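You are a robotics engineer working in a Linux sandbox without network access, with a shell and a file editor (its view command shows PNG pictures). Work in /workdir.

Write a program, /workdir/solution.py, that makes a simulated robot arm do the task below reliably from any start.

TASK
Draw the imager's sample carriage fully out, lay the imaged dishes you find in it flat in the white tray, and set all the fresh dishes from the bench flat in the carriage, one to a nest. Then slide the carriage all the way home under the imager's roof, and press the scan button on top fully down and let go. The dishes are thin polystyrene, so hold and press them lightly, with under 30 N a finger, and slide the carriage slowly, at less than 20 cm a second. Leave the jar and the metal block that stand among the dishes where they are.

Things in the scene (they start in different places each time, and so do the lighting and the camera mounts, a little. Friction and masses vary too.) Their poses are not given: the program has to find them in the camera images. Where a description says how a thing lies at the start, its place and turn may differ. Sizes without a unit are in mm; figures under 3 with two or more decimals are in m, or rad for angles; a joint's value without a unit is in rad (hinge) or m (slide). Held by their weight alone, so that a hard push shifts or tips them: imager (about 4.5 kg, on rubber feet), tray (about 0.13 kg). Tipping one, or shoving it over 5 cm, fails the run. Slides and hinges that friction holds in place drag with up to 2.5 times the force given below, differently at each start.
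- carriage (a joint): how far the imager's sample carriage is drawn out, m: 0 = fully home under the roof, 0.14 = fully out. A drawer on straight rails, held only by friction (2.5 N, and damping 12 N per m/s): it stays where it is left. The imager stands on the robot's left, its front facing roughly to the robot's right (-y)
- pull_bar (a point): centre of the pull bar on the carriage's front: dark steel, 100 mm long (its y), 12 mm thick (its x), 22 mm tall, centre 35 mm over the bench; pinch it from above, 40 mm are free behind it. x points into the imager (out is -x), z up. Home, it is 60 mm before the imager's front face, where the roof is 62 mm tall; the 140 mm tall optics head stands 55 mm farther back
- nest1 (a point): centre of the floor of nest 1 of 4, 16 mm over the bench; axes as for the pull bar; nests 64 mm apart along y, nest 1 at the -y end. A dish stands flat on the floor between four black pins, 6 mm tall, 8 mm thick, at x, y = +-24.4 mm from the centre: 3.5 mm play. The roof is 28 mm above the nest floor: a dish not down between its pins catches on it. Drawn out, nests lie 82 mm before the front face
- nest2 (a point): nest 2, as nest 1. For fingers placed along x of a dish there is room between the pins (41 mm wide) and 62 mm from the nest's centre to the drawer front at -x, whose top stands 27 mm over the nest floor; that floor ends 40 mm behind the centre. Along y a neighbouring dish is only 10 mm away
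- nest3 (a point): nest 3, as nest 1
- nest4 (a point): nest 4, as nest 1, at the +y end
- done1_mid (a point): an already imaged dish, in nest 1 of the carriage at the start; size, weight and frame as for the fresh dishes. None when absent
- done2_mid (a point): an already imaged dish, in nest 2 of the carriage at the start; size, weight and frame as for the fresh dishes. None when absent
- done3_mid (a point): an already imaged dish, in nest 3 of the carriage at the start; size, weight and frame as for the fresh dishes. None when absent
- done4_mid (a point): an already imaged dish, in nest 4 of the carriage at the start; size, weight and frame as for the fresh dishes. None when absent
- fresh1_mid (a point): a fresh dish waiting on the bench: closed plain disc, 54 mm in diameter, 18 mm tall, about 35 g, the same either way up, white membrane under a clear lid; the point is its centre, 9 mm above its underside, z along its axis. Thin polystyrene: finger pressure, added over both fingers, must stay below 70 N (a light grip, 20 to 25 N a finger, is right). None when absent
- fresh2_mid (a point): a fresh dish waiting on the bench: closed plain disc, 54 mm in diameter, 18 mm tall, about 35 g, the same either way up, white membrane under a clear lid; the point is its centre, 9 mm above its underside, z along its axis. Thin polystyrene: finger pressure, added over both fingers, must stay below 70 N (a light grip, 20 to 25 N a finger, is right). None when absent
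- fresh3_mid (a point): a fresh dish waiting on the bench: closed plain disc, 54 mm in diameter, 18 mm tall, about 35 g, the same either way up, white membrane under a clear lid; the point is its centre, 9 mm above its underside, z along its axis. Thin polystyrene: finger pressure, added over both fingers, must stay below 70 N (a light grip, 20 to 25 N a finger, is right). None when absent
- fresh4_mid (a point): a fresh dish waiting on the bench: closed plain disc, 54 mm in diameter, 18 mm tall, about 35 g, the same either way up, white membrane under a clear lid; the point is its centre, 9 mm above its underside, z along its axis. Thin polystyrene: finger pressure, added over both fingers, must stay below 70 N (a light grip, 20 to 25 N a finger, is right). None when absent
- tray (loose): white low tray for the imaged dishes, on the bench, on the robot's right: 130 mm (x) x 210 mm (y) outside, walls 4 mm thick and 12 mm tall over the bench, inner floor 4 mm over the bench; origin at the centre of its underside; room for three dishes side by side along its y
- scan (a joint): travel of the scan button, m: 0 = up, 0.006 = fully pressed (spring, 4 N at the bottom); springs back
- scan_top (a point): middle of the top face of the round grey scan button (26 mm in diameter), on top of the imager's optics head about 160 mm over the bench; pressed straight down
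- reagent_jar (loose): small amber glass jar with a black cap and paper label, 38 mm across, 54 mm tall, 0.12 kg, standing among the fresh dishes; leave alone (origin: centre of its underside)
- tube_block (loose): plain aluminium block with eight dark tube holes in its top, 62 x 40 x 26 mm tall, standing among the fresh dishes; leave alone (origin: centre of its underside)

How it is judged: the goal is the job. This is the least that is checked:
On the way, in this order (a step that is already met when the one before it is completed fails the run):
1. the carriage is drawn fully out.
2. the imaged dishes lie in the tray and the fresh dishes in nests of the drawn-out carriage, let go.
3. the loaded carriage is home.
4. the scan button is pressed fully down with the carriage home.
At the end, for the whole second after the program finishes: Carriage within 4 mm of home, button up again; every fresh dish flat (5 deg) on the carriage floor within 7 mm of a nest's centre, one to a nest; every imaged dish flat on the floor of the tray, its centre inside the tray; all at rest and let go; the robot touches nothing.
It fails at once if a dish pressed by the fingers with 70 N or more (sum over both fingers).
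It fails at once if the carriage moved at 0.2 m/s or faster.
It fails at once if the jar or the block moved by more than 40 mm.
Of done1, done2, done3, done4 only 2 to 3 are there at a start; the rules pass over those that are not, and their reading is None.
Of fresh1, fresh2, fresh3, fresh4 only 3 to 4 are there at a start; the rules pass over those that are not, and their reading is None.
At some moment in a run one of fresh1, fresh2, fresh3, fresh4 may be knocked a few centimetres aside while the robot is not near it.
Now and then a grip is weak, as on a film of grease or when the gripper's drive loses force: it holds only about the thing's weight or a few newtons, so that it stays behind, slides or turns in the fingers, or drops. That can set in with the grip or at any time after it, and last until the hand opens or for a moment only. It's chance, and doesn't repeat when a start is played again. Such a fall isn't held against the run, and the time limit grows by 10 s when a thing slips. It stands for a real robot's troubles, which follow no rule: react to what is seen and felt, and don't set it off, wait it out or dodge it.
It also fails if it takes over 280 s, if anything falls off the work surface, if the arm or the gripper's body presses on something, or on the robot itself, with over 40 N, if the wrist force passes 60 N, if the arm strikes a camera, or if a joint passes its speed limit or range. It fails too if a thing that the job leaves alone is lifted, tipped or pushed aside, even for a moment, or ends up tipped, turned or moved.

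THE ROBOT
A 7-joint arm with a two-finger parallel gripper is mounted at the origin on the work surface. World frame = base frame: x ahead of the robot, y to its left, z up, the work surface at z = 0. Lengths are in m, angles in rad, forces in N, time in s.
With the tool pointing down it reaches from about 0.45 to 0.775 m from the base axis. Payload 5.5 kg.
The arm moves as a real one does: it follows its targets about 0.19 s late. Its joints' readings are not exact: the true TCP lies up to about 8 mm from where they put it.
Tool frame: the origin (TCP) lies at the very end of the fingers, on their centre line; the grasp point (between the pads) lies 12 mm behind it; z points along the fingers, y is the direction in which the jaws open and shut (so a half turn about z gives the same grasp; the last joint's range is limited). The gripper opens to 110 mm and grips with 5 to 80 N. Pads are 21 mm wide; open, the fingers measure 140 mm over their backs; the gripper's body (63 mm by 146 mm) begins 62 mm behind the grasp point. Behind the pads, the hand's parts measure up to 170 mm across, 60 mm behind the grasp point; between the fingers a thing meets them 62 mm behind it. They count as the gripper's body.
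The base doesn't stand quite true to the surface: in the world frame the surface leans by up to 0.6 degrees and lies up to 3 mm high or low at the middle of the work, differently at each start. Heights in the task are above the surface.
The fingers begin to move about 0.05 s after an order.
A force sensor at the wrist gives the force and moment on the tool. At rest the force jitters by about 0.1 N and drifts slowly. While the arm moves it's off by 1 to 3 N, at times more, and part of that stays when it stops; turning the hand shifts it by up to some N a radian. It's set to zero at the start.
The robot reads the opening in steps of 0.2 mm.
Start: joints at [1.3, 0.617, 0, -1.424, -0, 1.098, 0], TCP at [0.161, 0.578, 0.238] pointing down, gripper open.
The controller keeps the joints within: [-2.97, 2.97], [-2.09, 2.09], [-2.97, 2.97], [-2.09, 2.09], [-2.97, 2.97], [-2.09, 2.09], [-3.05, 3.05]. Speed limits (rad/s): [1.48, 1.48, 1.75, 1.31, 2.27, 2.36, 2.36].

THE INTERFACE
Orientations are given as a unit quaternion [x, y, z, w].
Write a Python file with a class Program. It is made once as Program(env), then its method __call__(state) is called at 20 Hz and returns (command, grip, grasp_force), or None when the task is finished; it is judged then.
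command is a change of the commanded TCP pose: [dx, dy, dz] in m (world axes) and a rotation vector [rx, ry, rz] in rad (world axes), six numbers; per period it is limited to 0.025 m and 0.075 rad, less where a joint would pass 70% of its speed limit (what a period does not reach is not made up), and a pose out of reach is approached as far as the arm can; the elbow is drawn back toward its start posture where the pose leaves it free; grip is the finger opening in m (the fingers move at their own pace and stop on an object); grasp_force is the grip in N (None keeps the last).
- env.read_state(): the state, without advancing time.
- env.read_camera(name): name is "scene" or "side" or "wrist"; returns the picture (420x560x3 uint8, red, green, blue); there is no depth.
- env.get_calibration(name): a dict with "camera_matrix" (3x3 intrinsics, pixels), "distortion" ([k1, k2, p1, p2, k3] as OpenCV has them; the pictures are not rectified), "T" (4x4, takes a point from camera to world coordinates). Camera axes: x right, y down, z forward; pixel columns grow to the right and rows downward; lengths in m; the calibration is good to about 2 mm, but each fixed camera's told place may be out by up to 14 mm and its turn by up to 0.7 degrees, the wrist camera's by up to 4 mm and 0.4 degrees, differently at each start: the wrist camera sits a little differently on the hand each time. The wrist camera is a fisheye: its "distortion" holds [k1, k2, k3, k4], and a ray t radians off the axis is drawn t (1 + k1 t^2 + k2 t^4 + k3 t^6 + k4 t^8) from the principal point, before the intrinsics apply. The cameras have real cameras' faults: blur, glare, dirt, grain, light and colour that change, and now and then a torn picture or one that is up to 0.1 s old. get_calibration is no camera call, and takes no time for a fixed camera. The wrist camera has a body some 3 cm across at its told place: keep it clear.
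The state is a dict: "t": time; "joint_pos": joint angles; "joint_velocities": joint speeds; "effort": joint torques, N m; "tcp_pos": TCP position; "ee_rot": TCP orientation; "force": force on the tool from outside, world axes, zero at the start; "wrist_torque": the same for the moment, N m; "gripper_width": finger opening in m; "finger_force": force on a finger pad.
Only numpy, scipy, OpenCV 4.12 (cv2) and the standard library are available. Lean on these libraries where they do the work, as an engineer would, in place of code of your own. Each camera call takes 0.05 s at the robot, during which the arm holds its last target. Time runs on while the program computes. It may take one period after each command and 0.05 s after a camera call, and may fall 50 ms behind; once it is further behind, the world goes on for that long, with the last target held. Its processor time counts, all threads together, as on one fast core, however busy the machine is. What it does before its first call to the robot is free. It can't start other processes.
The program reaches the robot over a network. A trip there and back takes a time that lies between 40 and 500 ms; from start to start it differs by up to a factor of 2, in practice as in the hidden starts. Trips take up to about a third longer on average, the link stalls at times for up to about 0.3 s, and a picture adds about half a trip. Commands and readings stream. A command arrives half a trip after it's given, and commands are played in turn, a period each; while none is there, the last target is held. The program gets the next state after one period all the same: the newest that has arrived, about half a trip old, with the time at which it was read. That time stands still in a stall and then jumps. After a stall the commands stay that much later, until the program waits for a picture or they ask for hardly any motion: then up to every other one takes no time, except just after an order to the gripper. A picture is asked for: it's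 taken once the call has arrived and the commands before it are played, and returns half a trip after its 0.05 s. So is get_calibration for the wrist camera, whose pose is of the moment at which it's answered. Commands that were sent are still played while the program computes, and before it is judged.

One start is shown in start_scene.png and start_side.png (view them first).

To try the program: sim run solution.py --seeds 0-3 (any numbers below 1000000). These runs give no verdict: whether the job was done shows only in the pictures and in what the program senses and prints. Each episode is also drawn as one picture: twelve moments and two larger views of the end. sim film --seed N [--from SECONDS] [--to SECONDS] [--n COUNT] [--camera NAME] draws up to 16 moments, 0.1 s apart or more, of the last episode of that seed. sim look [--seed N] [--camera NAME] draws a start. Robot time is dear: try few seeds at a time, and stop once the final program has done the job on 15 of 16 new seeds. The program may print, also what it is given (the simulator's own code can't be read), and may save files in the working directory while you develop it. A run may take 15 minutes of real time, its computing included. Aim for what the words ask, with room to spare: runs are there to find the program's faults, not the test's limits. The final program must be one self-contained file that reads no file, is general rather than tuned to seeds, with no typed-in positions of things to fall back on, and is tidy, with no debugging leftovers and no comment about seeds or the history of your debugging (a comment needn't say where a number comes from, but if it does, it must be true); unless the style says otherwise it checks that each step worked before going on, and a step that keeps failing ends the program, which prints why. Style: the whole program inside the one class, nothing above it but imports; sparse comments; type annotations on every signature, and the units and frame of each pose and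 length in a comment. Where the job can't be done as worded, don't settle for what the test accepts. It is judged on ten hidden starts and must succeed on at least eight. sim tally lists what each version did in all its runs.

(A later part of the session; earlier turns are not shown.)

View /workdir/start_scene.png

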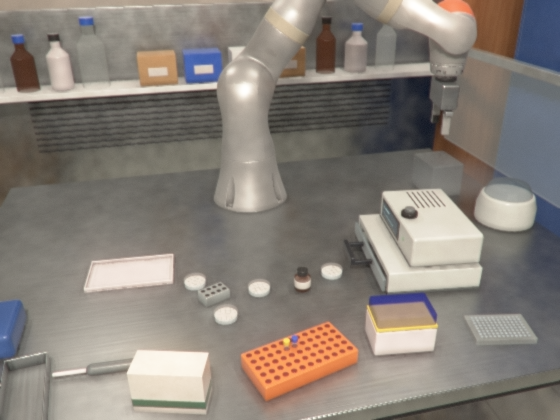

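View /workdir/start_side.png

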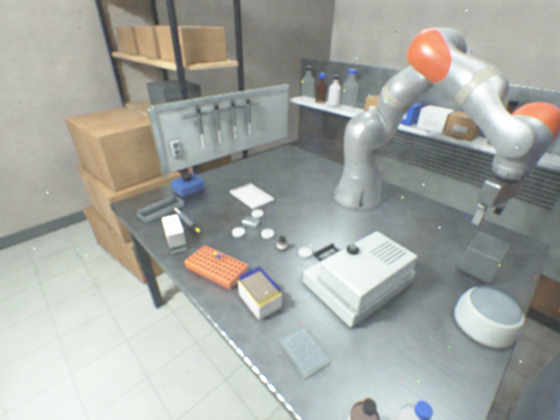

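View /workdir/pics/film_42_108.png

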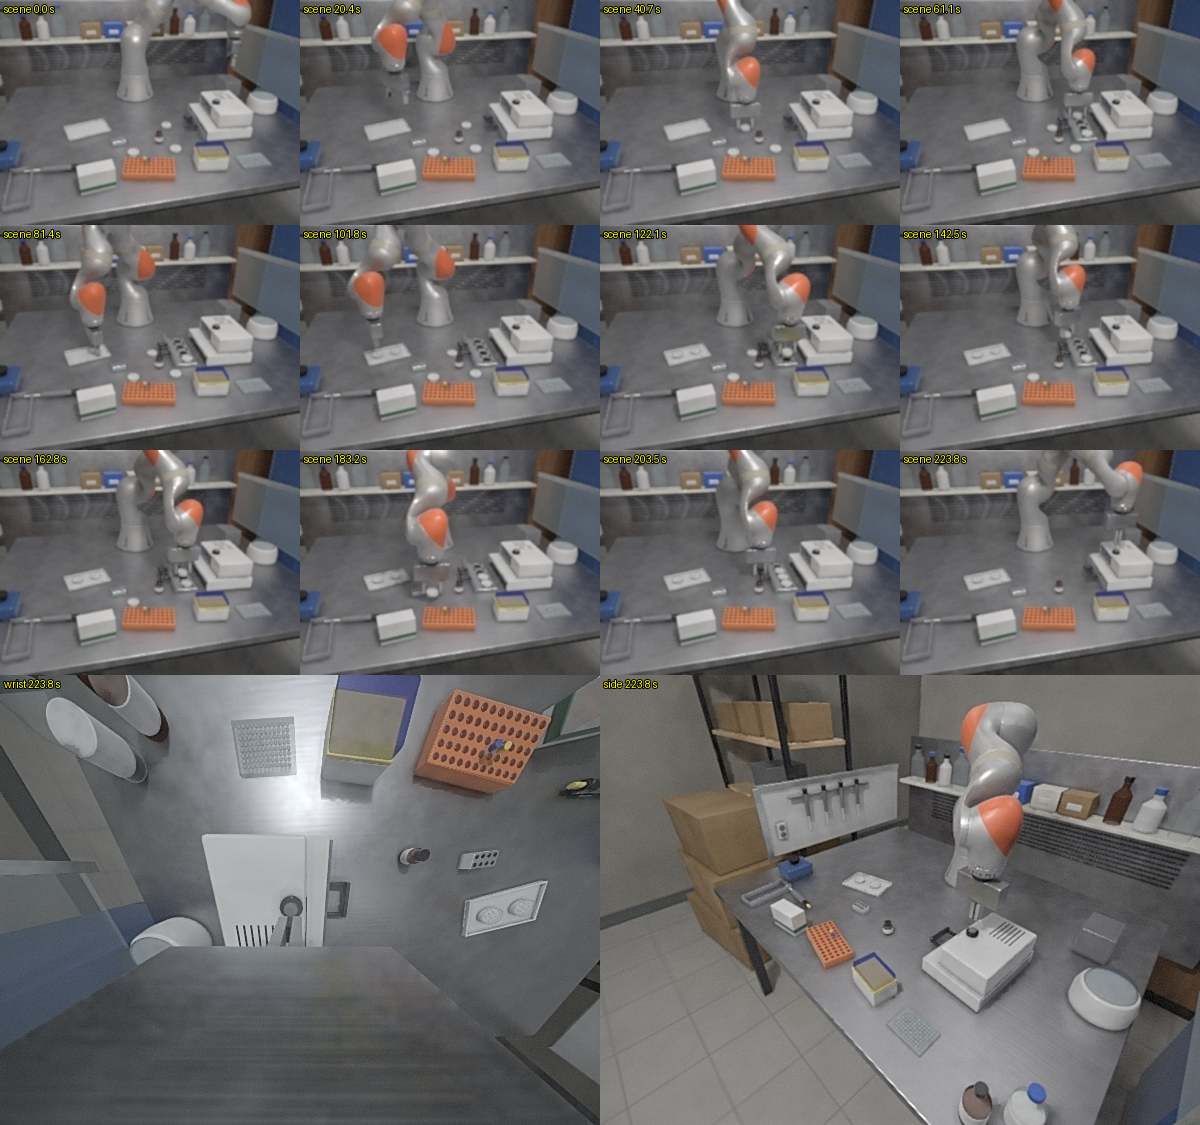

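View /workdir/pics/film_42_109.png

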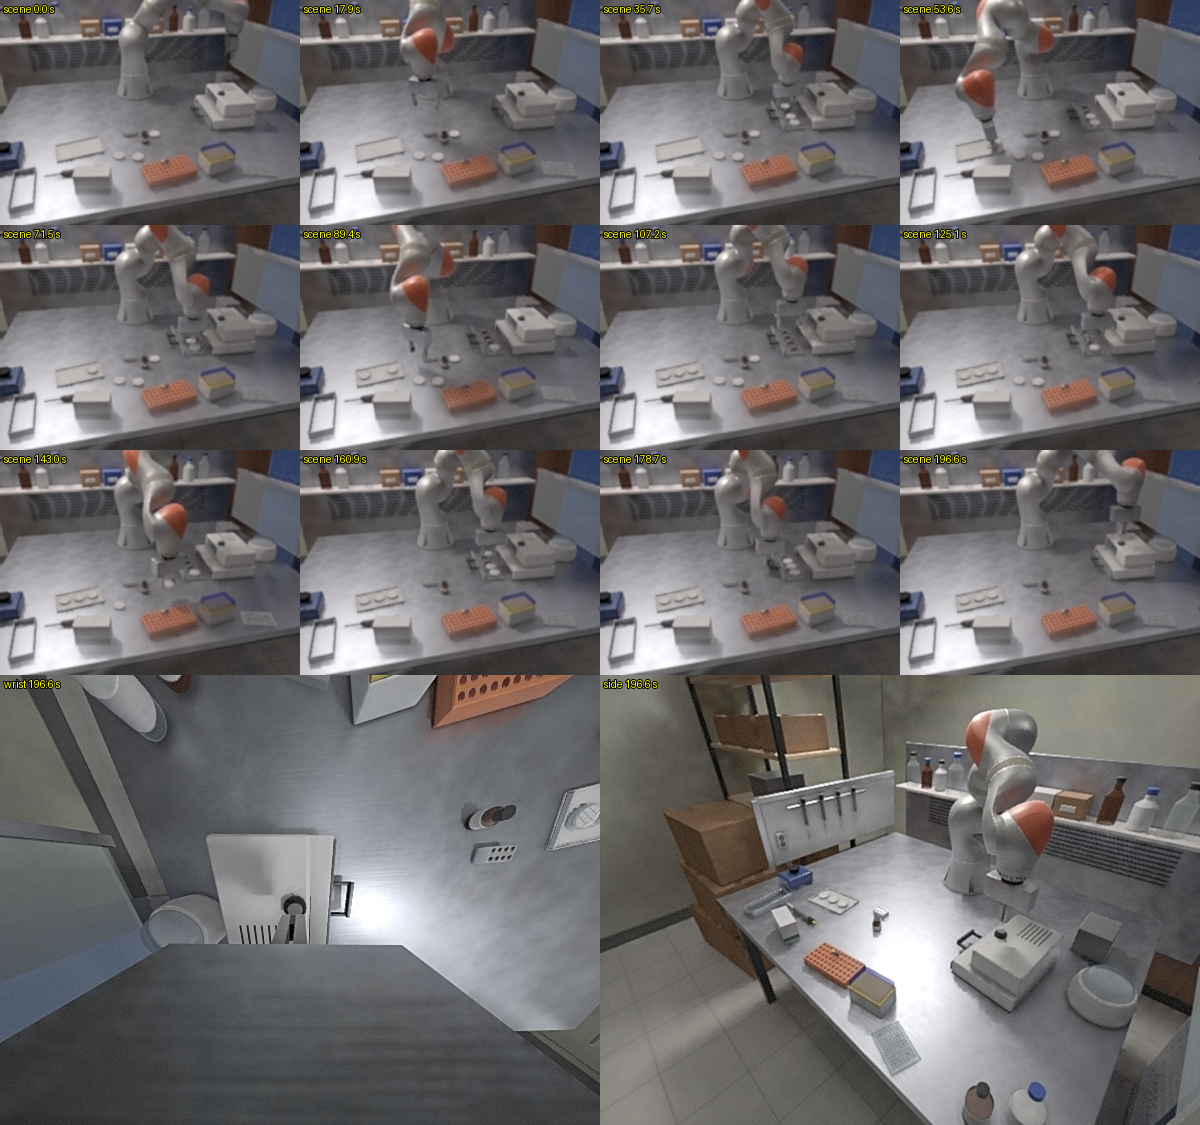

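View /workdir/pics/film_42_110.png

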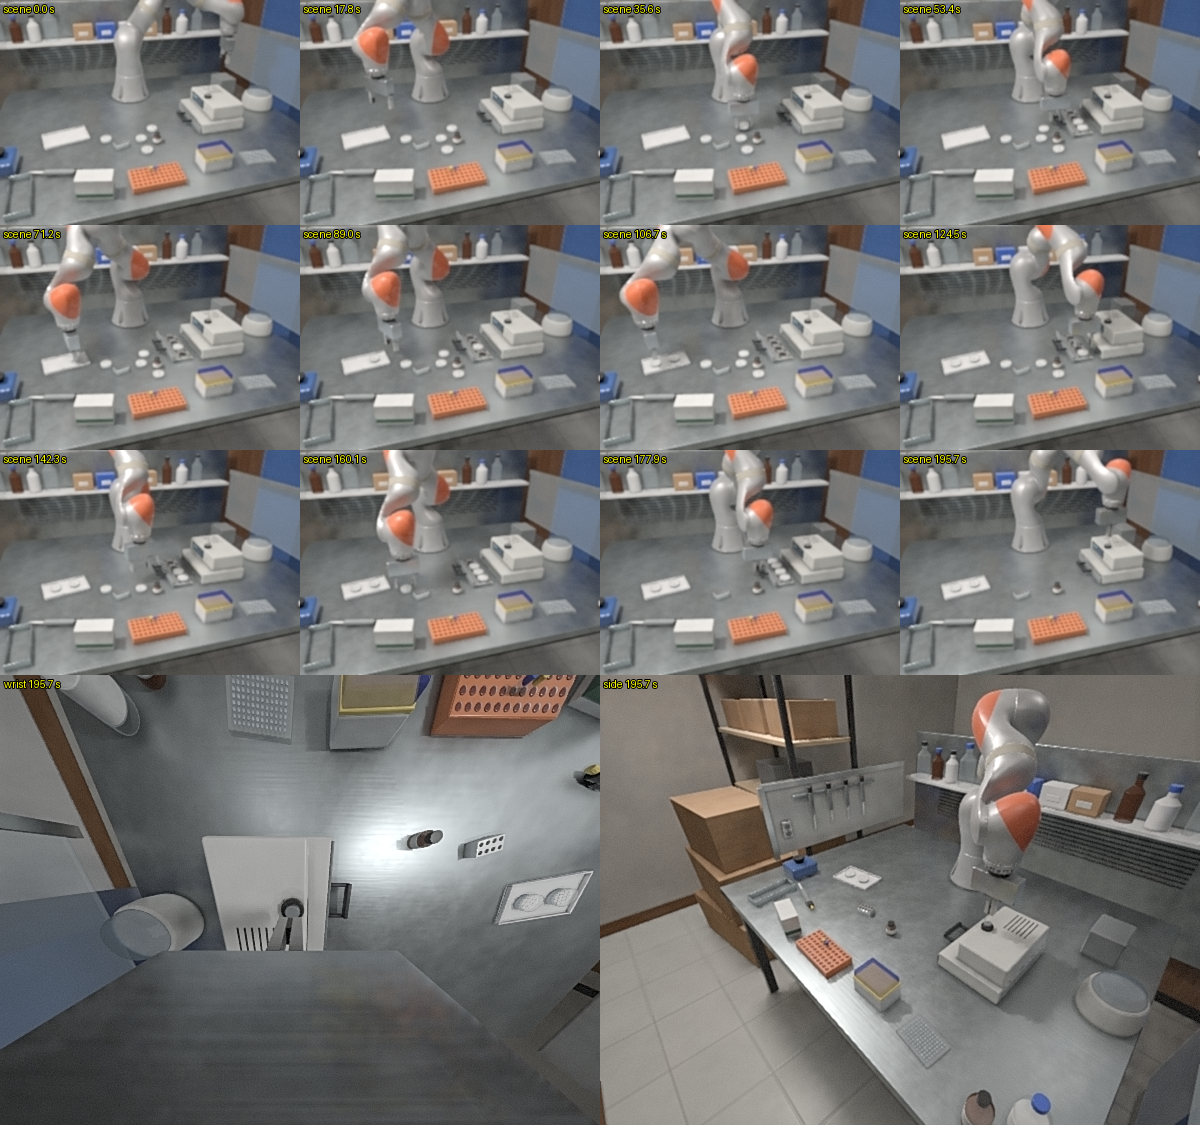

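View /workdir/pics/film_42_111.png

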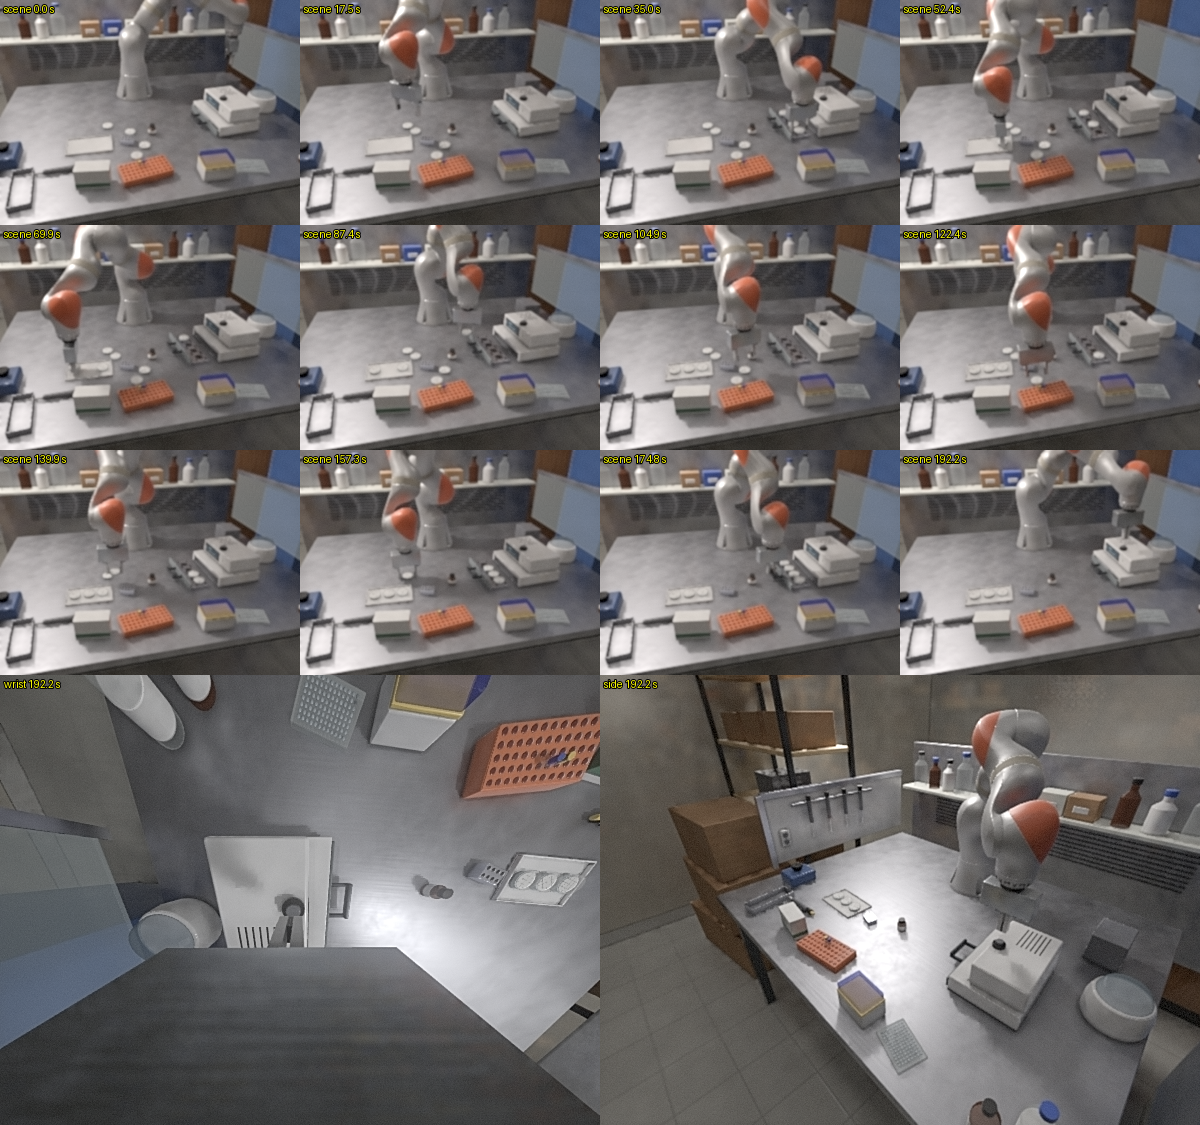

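```bash
cd /workdir && sim run solution.py --seeds 112-115; sim tally | tail -1
```

```text
seed 112: ran (175.31 s, 2.6 s of it while the program computed)
  peaks (forces smoothed over 0.04 s; joint_speed as a share of its limit): {'wrist_N': 17.34, 'joint_speed': 0.6}
  printed:
    A dish did not land as expected; checking it.
    Done: dishes swapped, carriage home, scan button pressed.
seed 113: ran (185.27 s, 2.39 s of it while the program computed)
  peaks (forces smoothed over 0.04 s; joint_speed as a share of its limit): {'wrist_N': 17.44, 'joint_speed': 0.6}
  printed:
    A dish did not land as expected; checking it.
    The grip feels weak; gripping again.
    A dish did not land as expected; checking it.
    Done: dishes swapped, carriage home, scan button pressed.
seed 114: ran (182.54 s, 2.58 s of it while the program computed)
  peaks (forces smoothed over 0.04 s; joint_speed as a share of its limit): {'wrist_N': 18.43, 'joint_speed': 0.56}
  printed:
    A dish did not land as expected; checking it.
    Done: dishes swapped, carriage home, scan button pressed.
seed 115: ran (184.42 s, 2.64 s of it while the program computed)
  peaks (forces smoothed over 0.04 s; joint_speed as a share of its limit): {'wrist_N': 16.11, 'joint_speed': 0.63}
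  printed:
    A dish did not land as expected; checking it.
    A dish did not land as expected; checking it.
    Done: dishes swapped, carriage home, scan button pressed.
seed 112 drawn, picture: /workdir/pics/film_46_112.png
seed 113 drawn, picture: /workdir/pics/film_46_113.png
seed 114 drawn, picture: /workdir/pics/film_46_114.png
seed 115 drawn, picture: /workdir/pics/film_46_115.png
4 run
version 14, solution.py as it stands: 16 runs, on seeds 100-115; peak wrist force 22 N, highest fall 1 mm, largest shift of a thing to be left alone 2 mm
```

View /workdir/pics/film_46_112.png

View /workdir/pics/film_46_113.png

View /workdir/pics/film_46_114.png

View /workdir/pics/film_46_115.png

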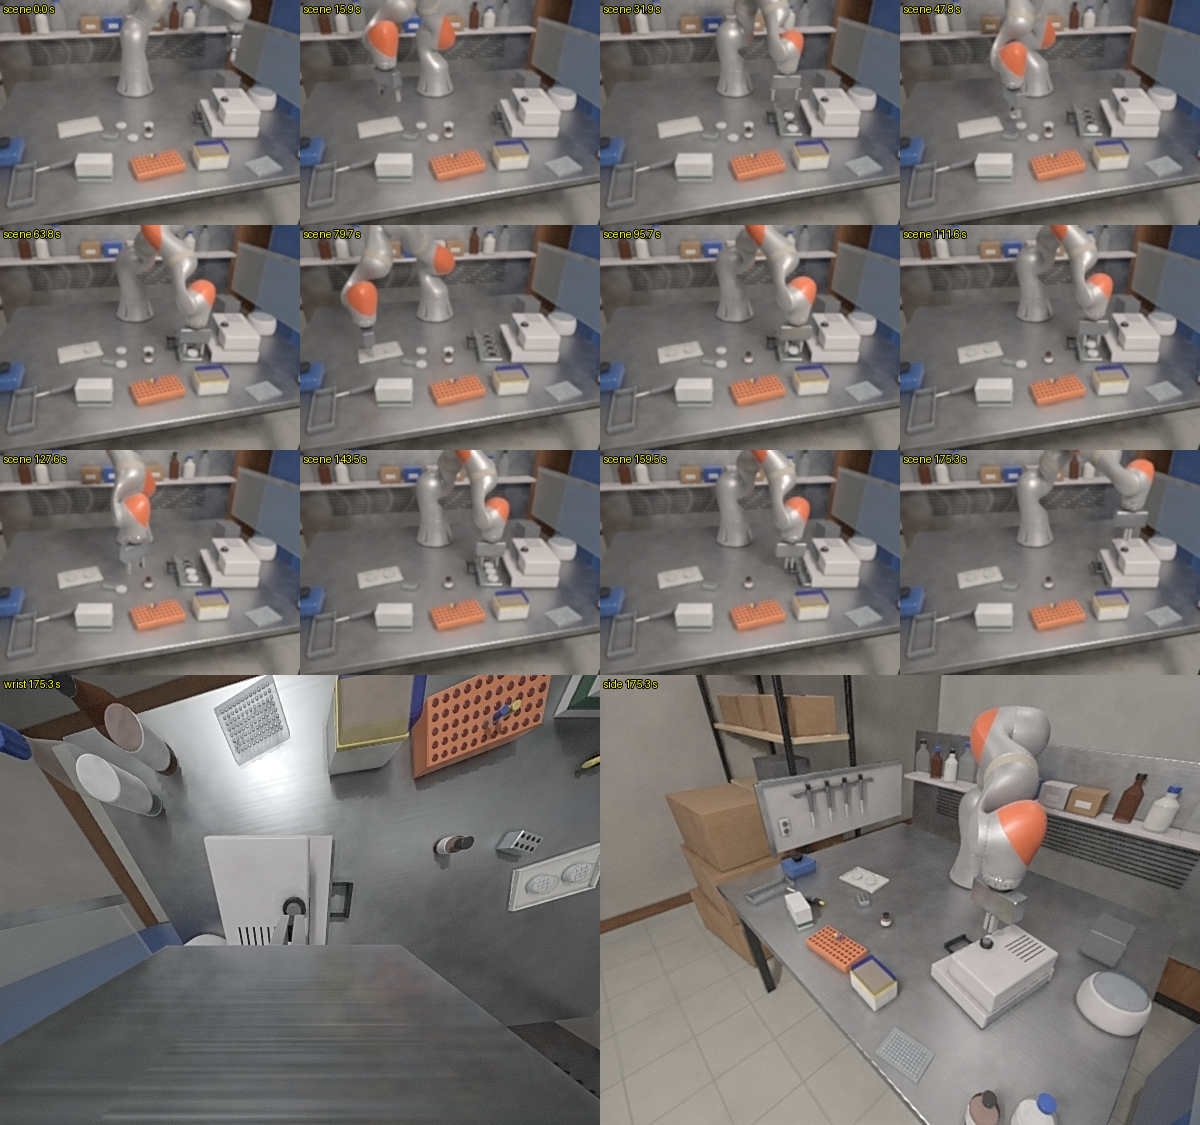

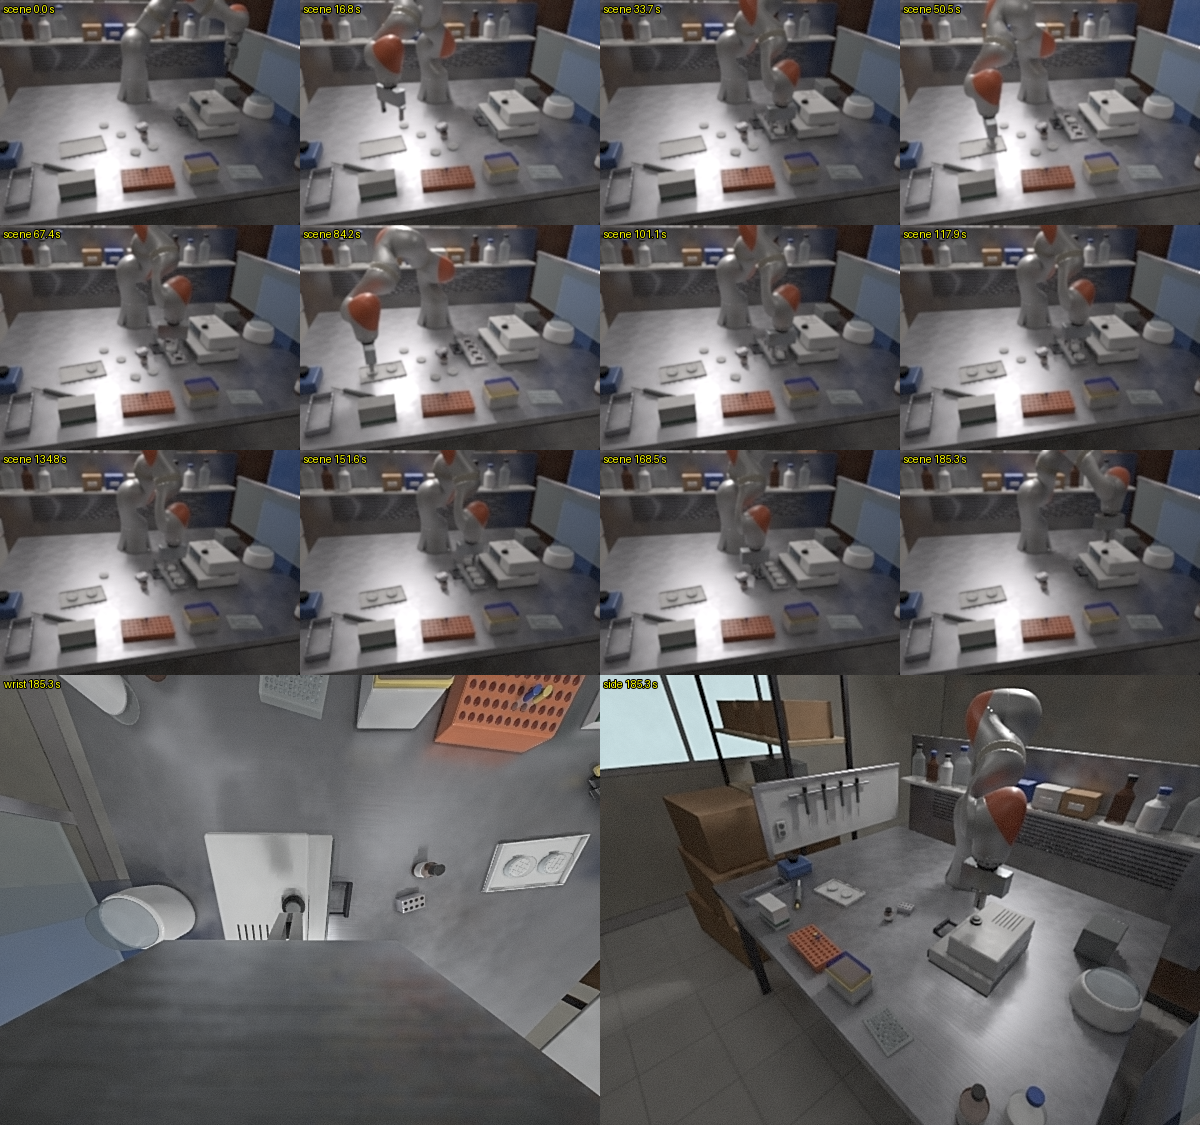

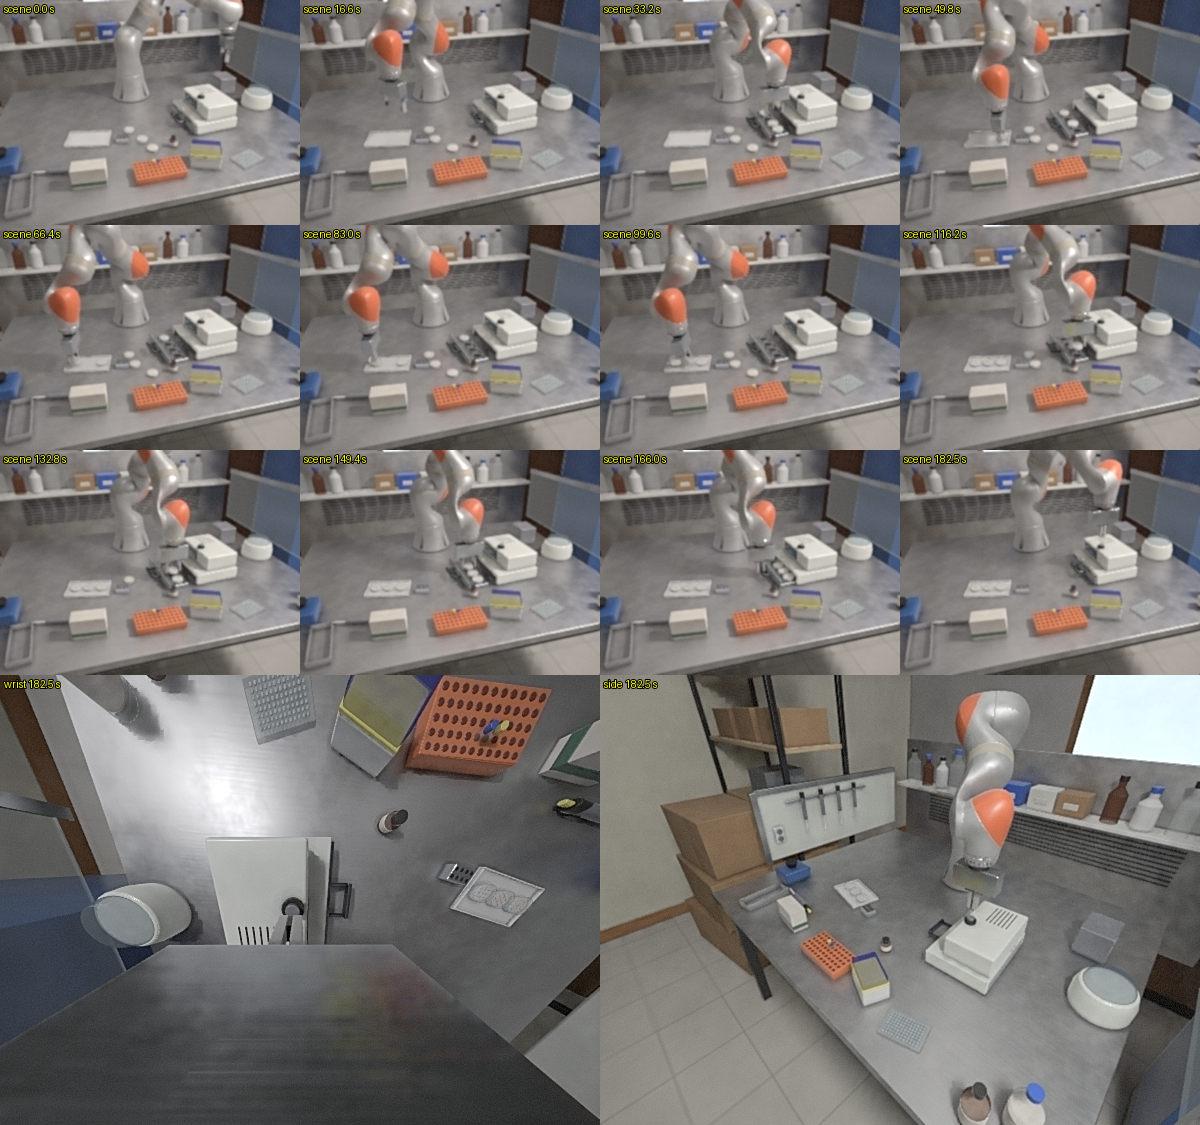

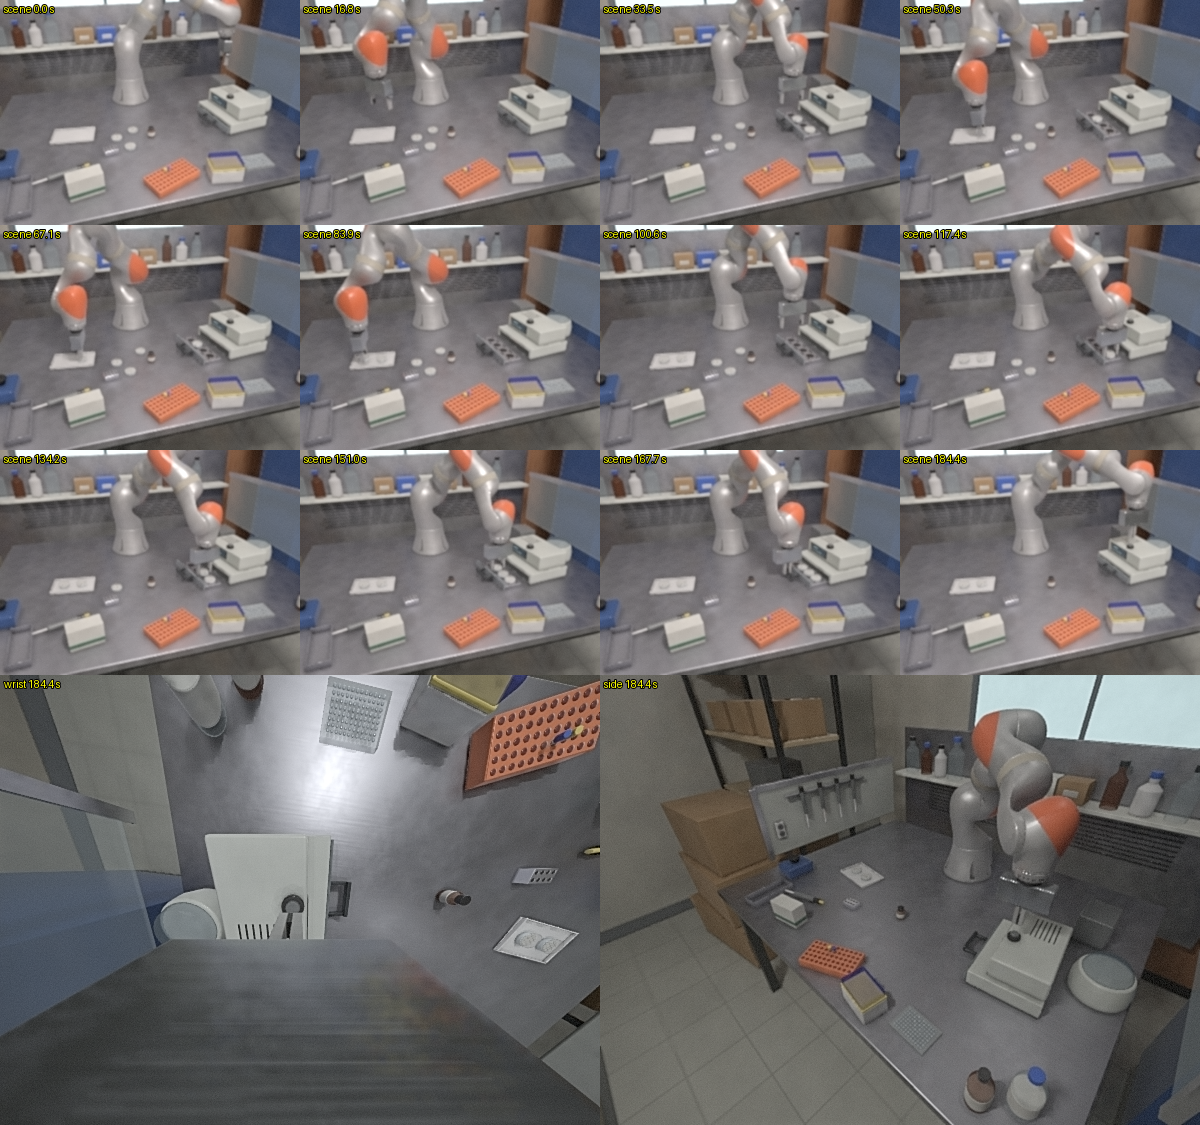

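```bash
cd /workdir && sim film --seed 114 --from 8 --to 33 --n 16 --camera wrist; sim film --seed 114 --from 0 --to 182 --n 4 --camera scene
```

```text
picture: /workdir/pics/part_1_114.png
picture: /workdir/pics/part_2_114.png
```

View /workdir/pics/part_1_114.png

View /workdir/pics/part_2_114.png

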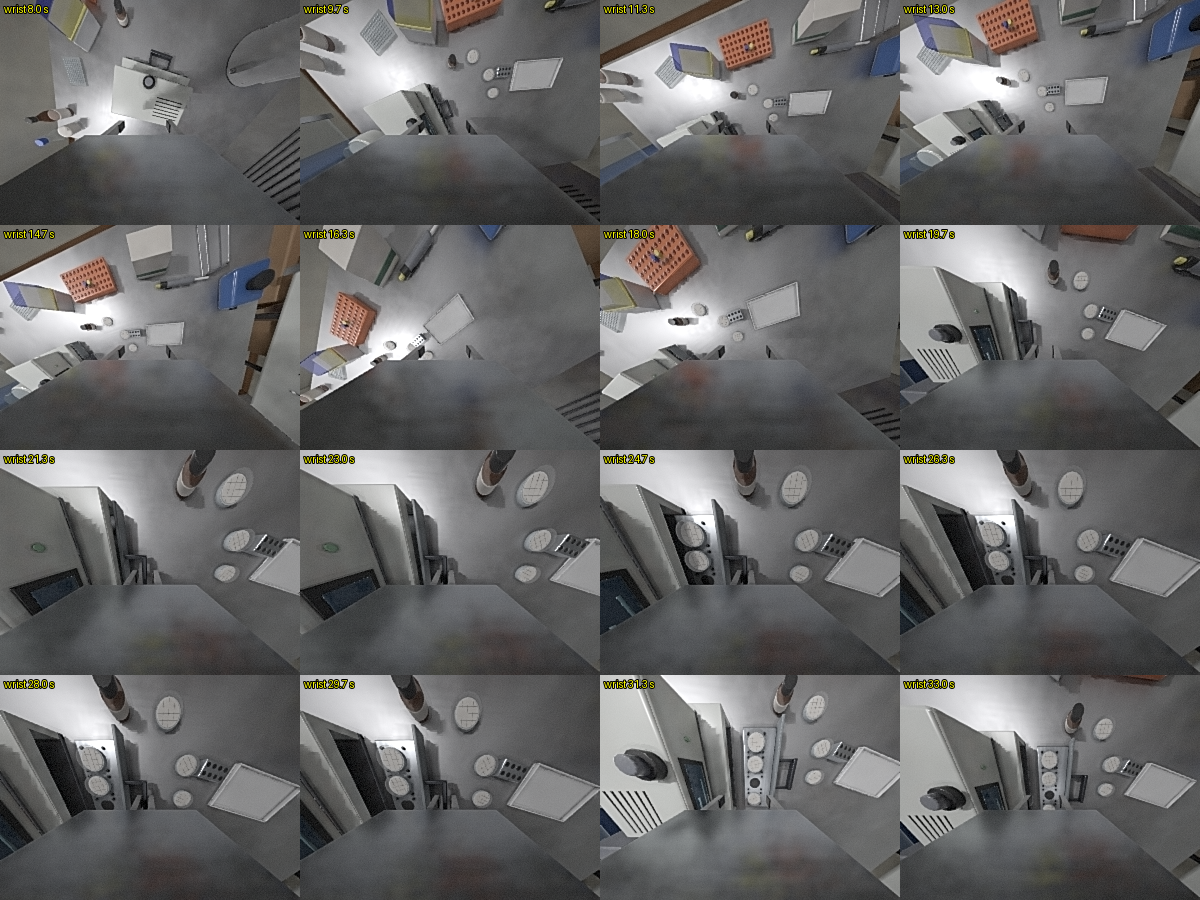

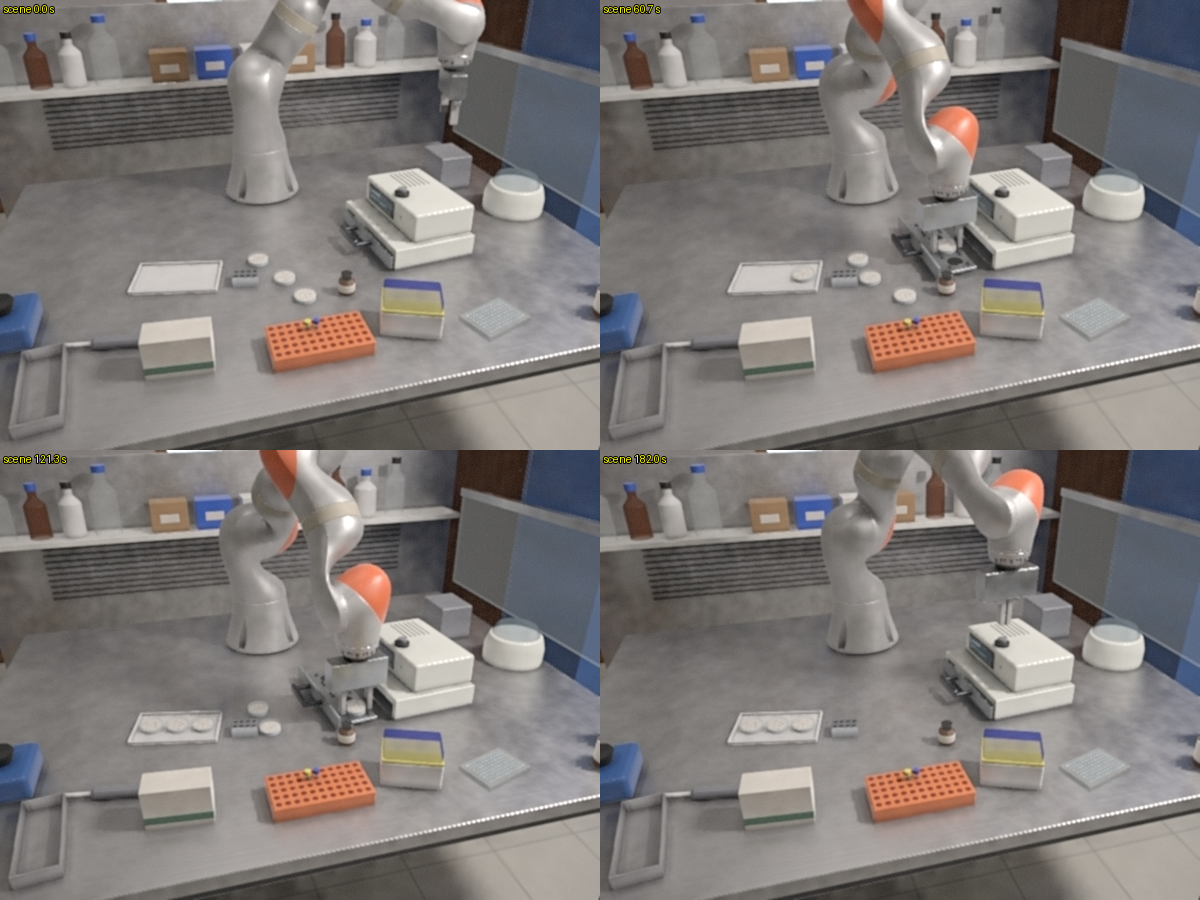

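```bash
cd /workdir && md5sum solution.py && grep -n -i -E "seed|debug|open\(|pickle|todo" solution.py; sim tally | tail -1
```

```text
81c7ce0bfaa60f991d3543e1df2aab46  solution.py
version 14, solution.py as it stands: 16 runs, on seeds 100-115; peak wrist force 22 N, highest fall 1 mm, largest shift of a thing to be left alone 2 mm
```

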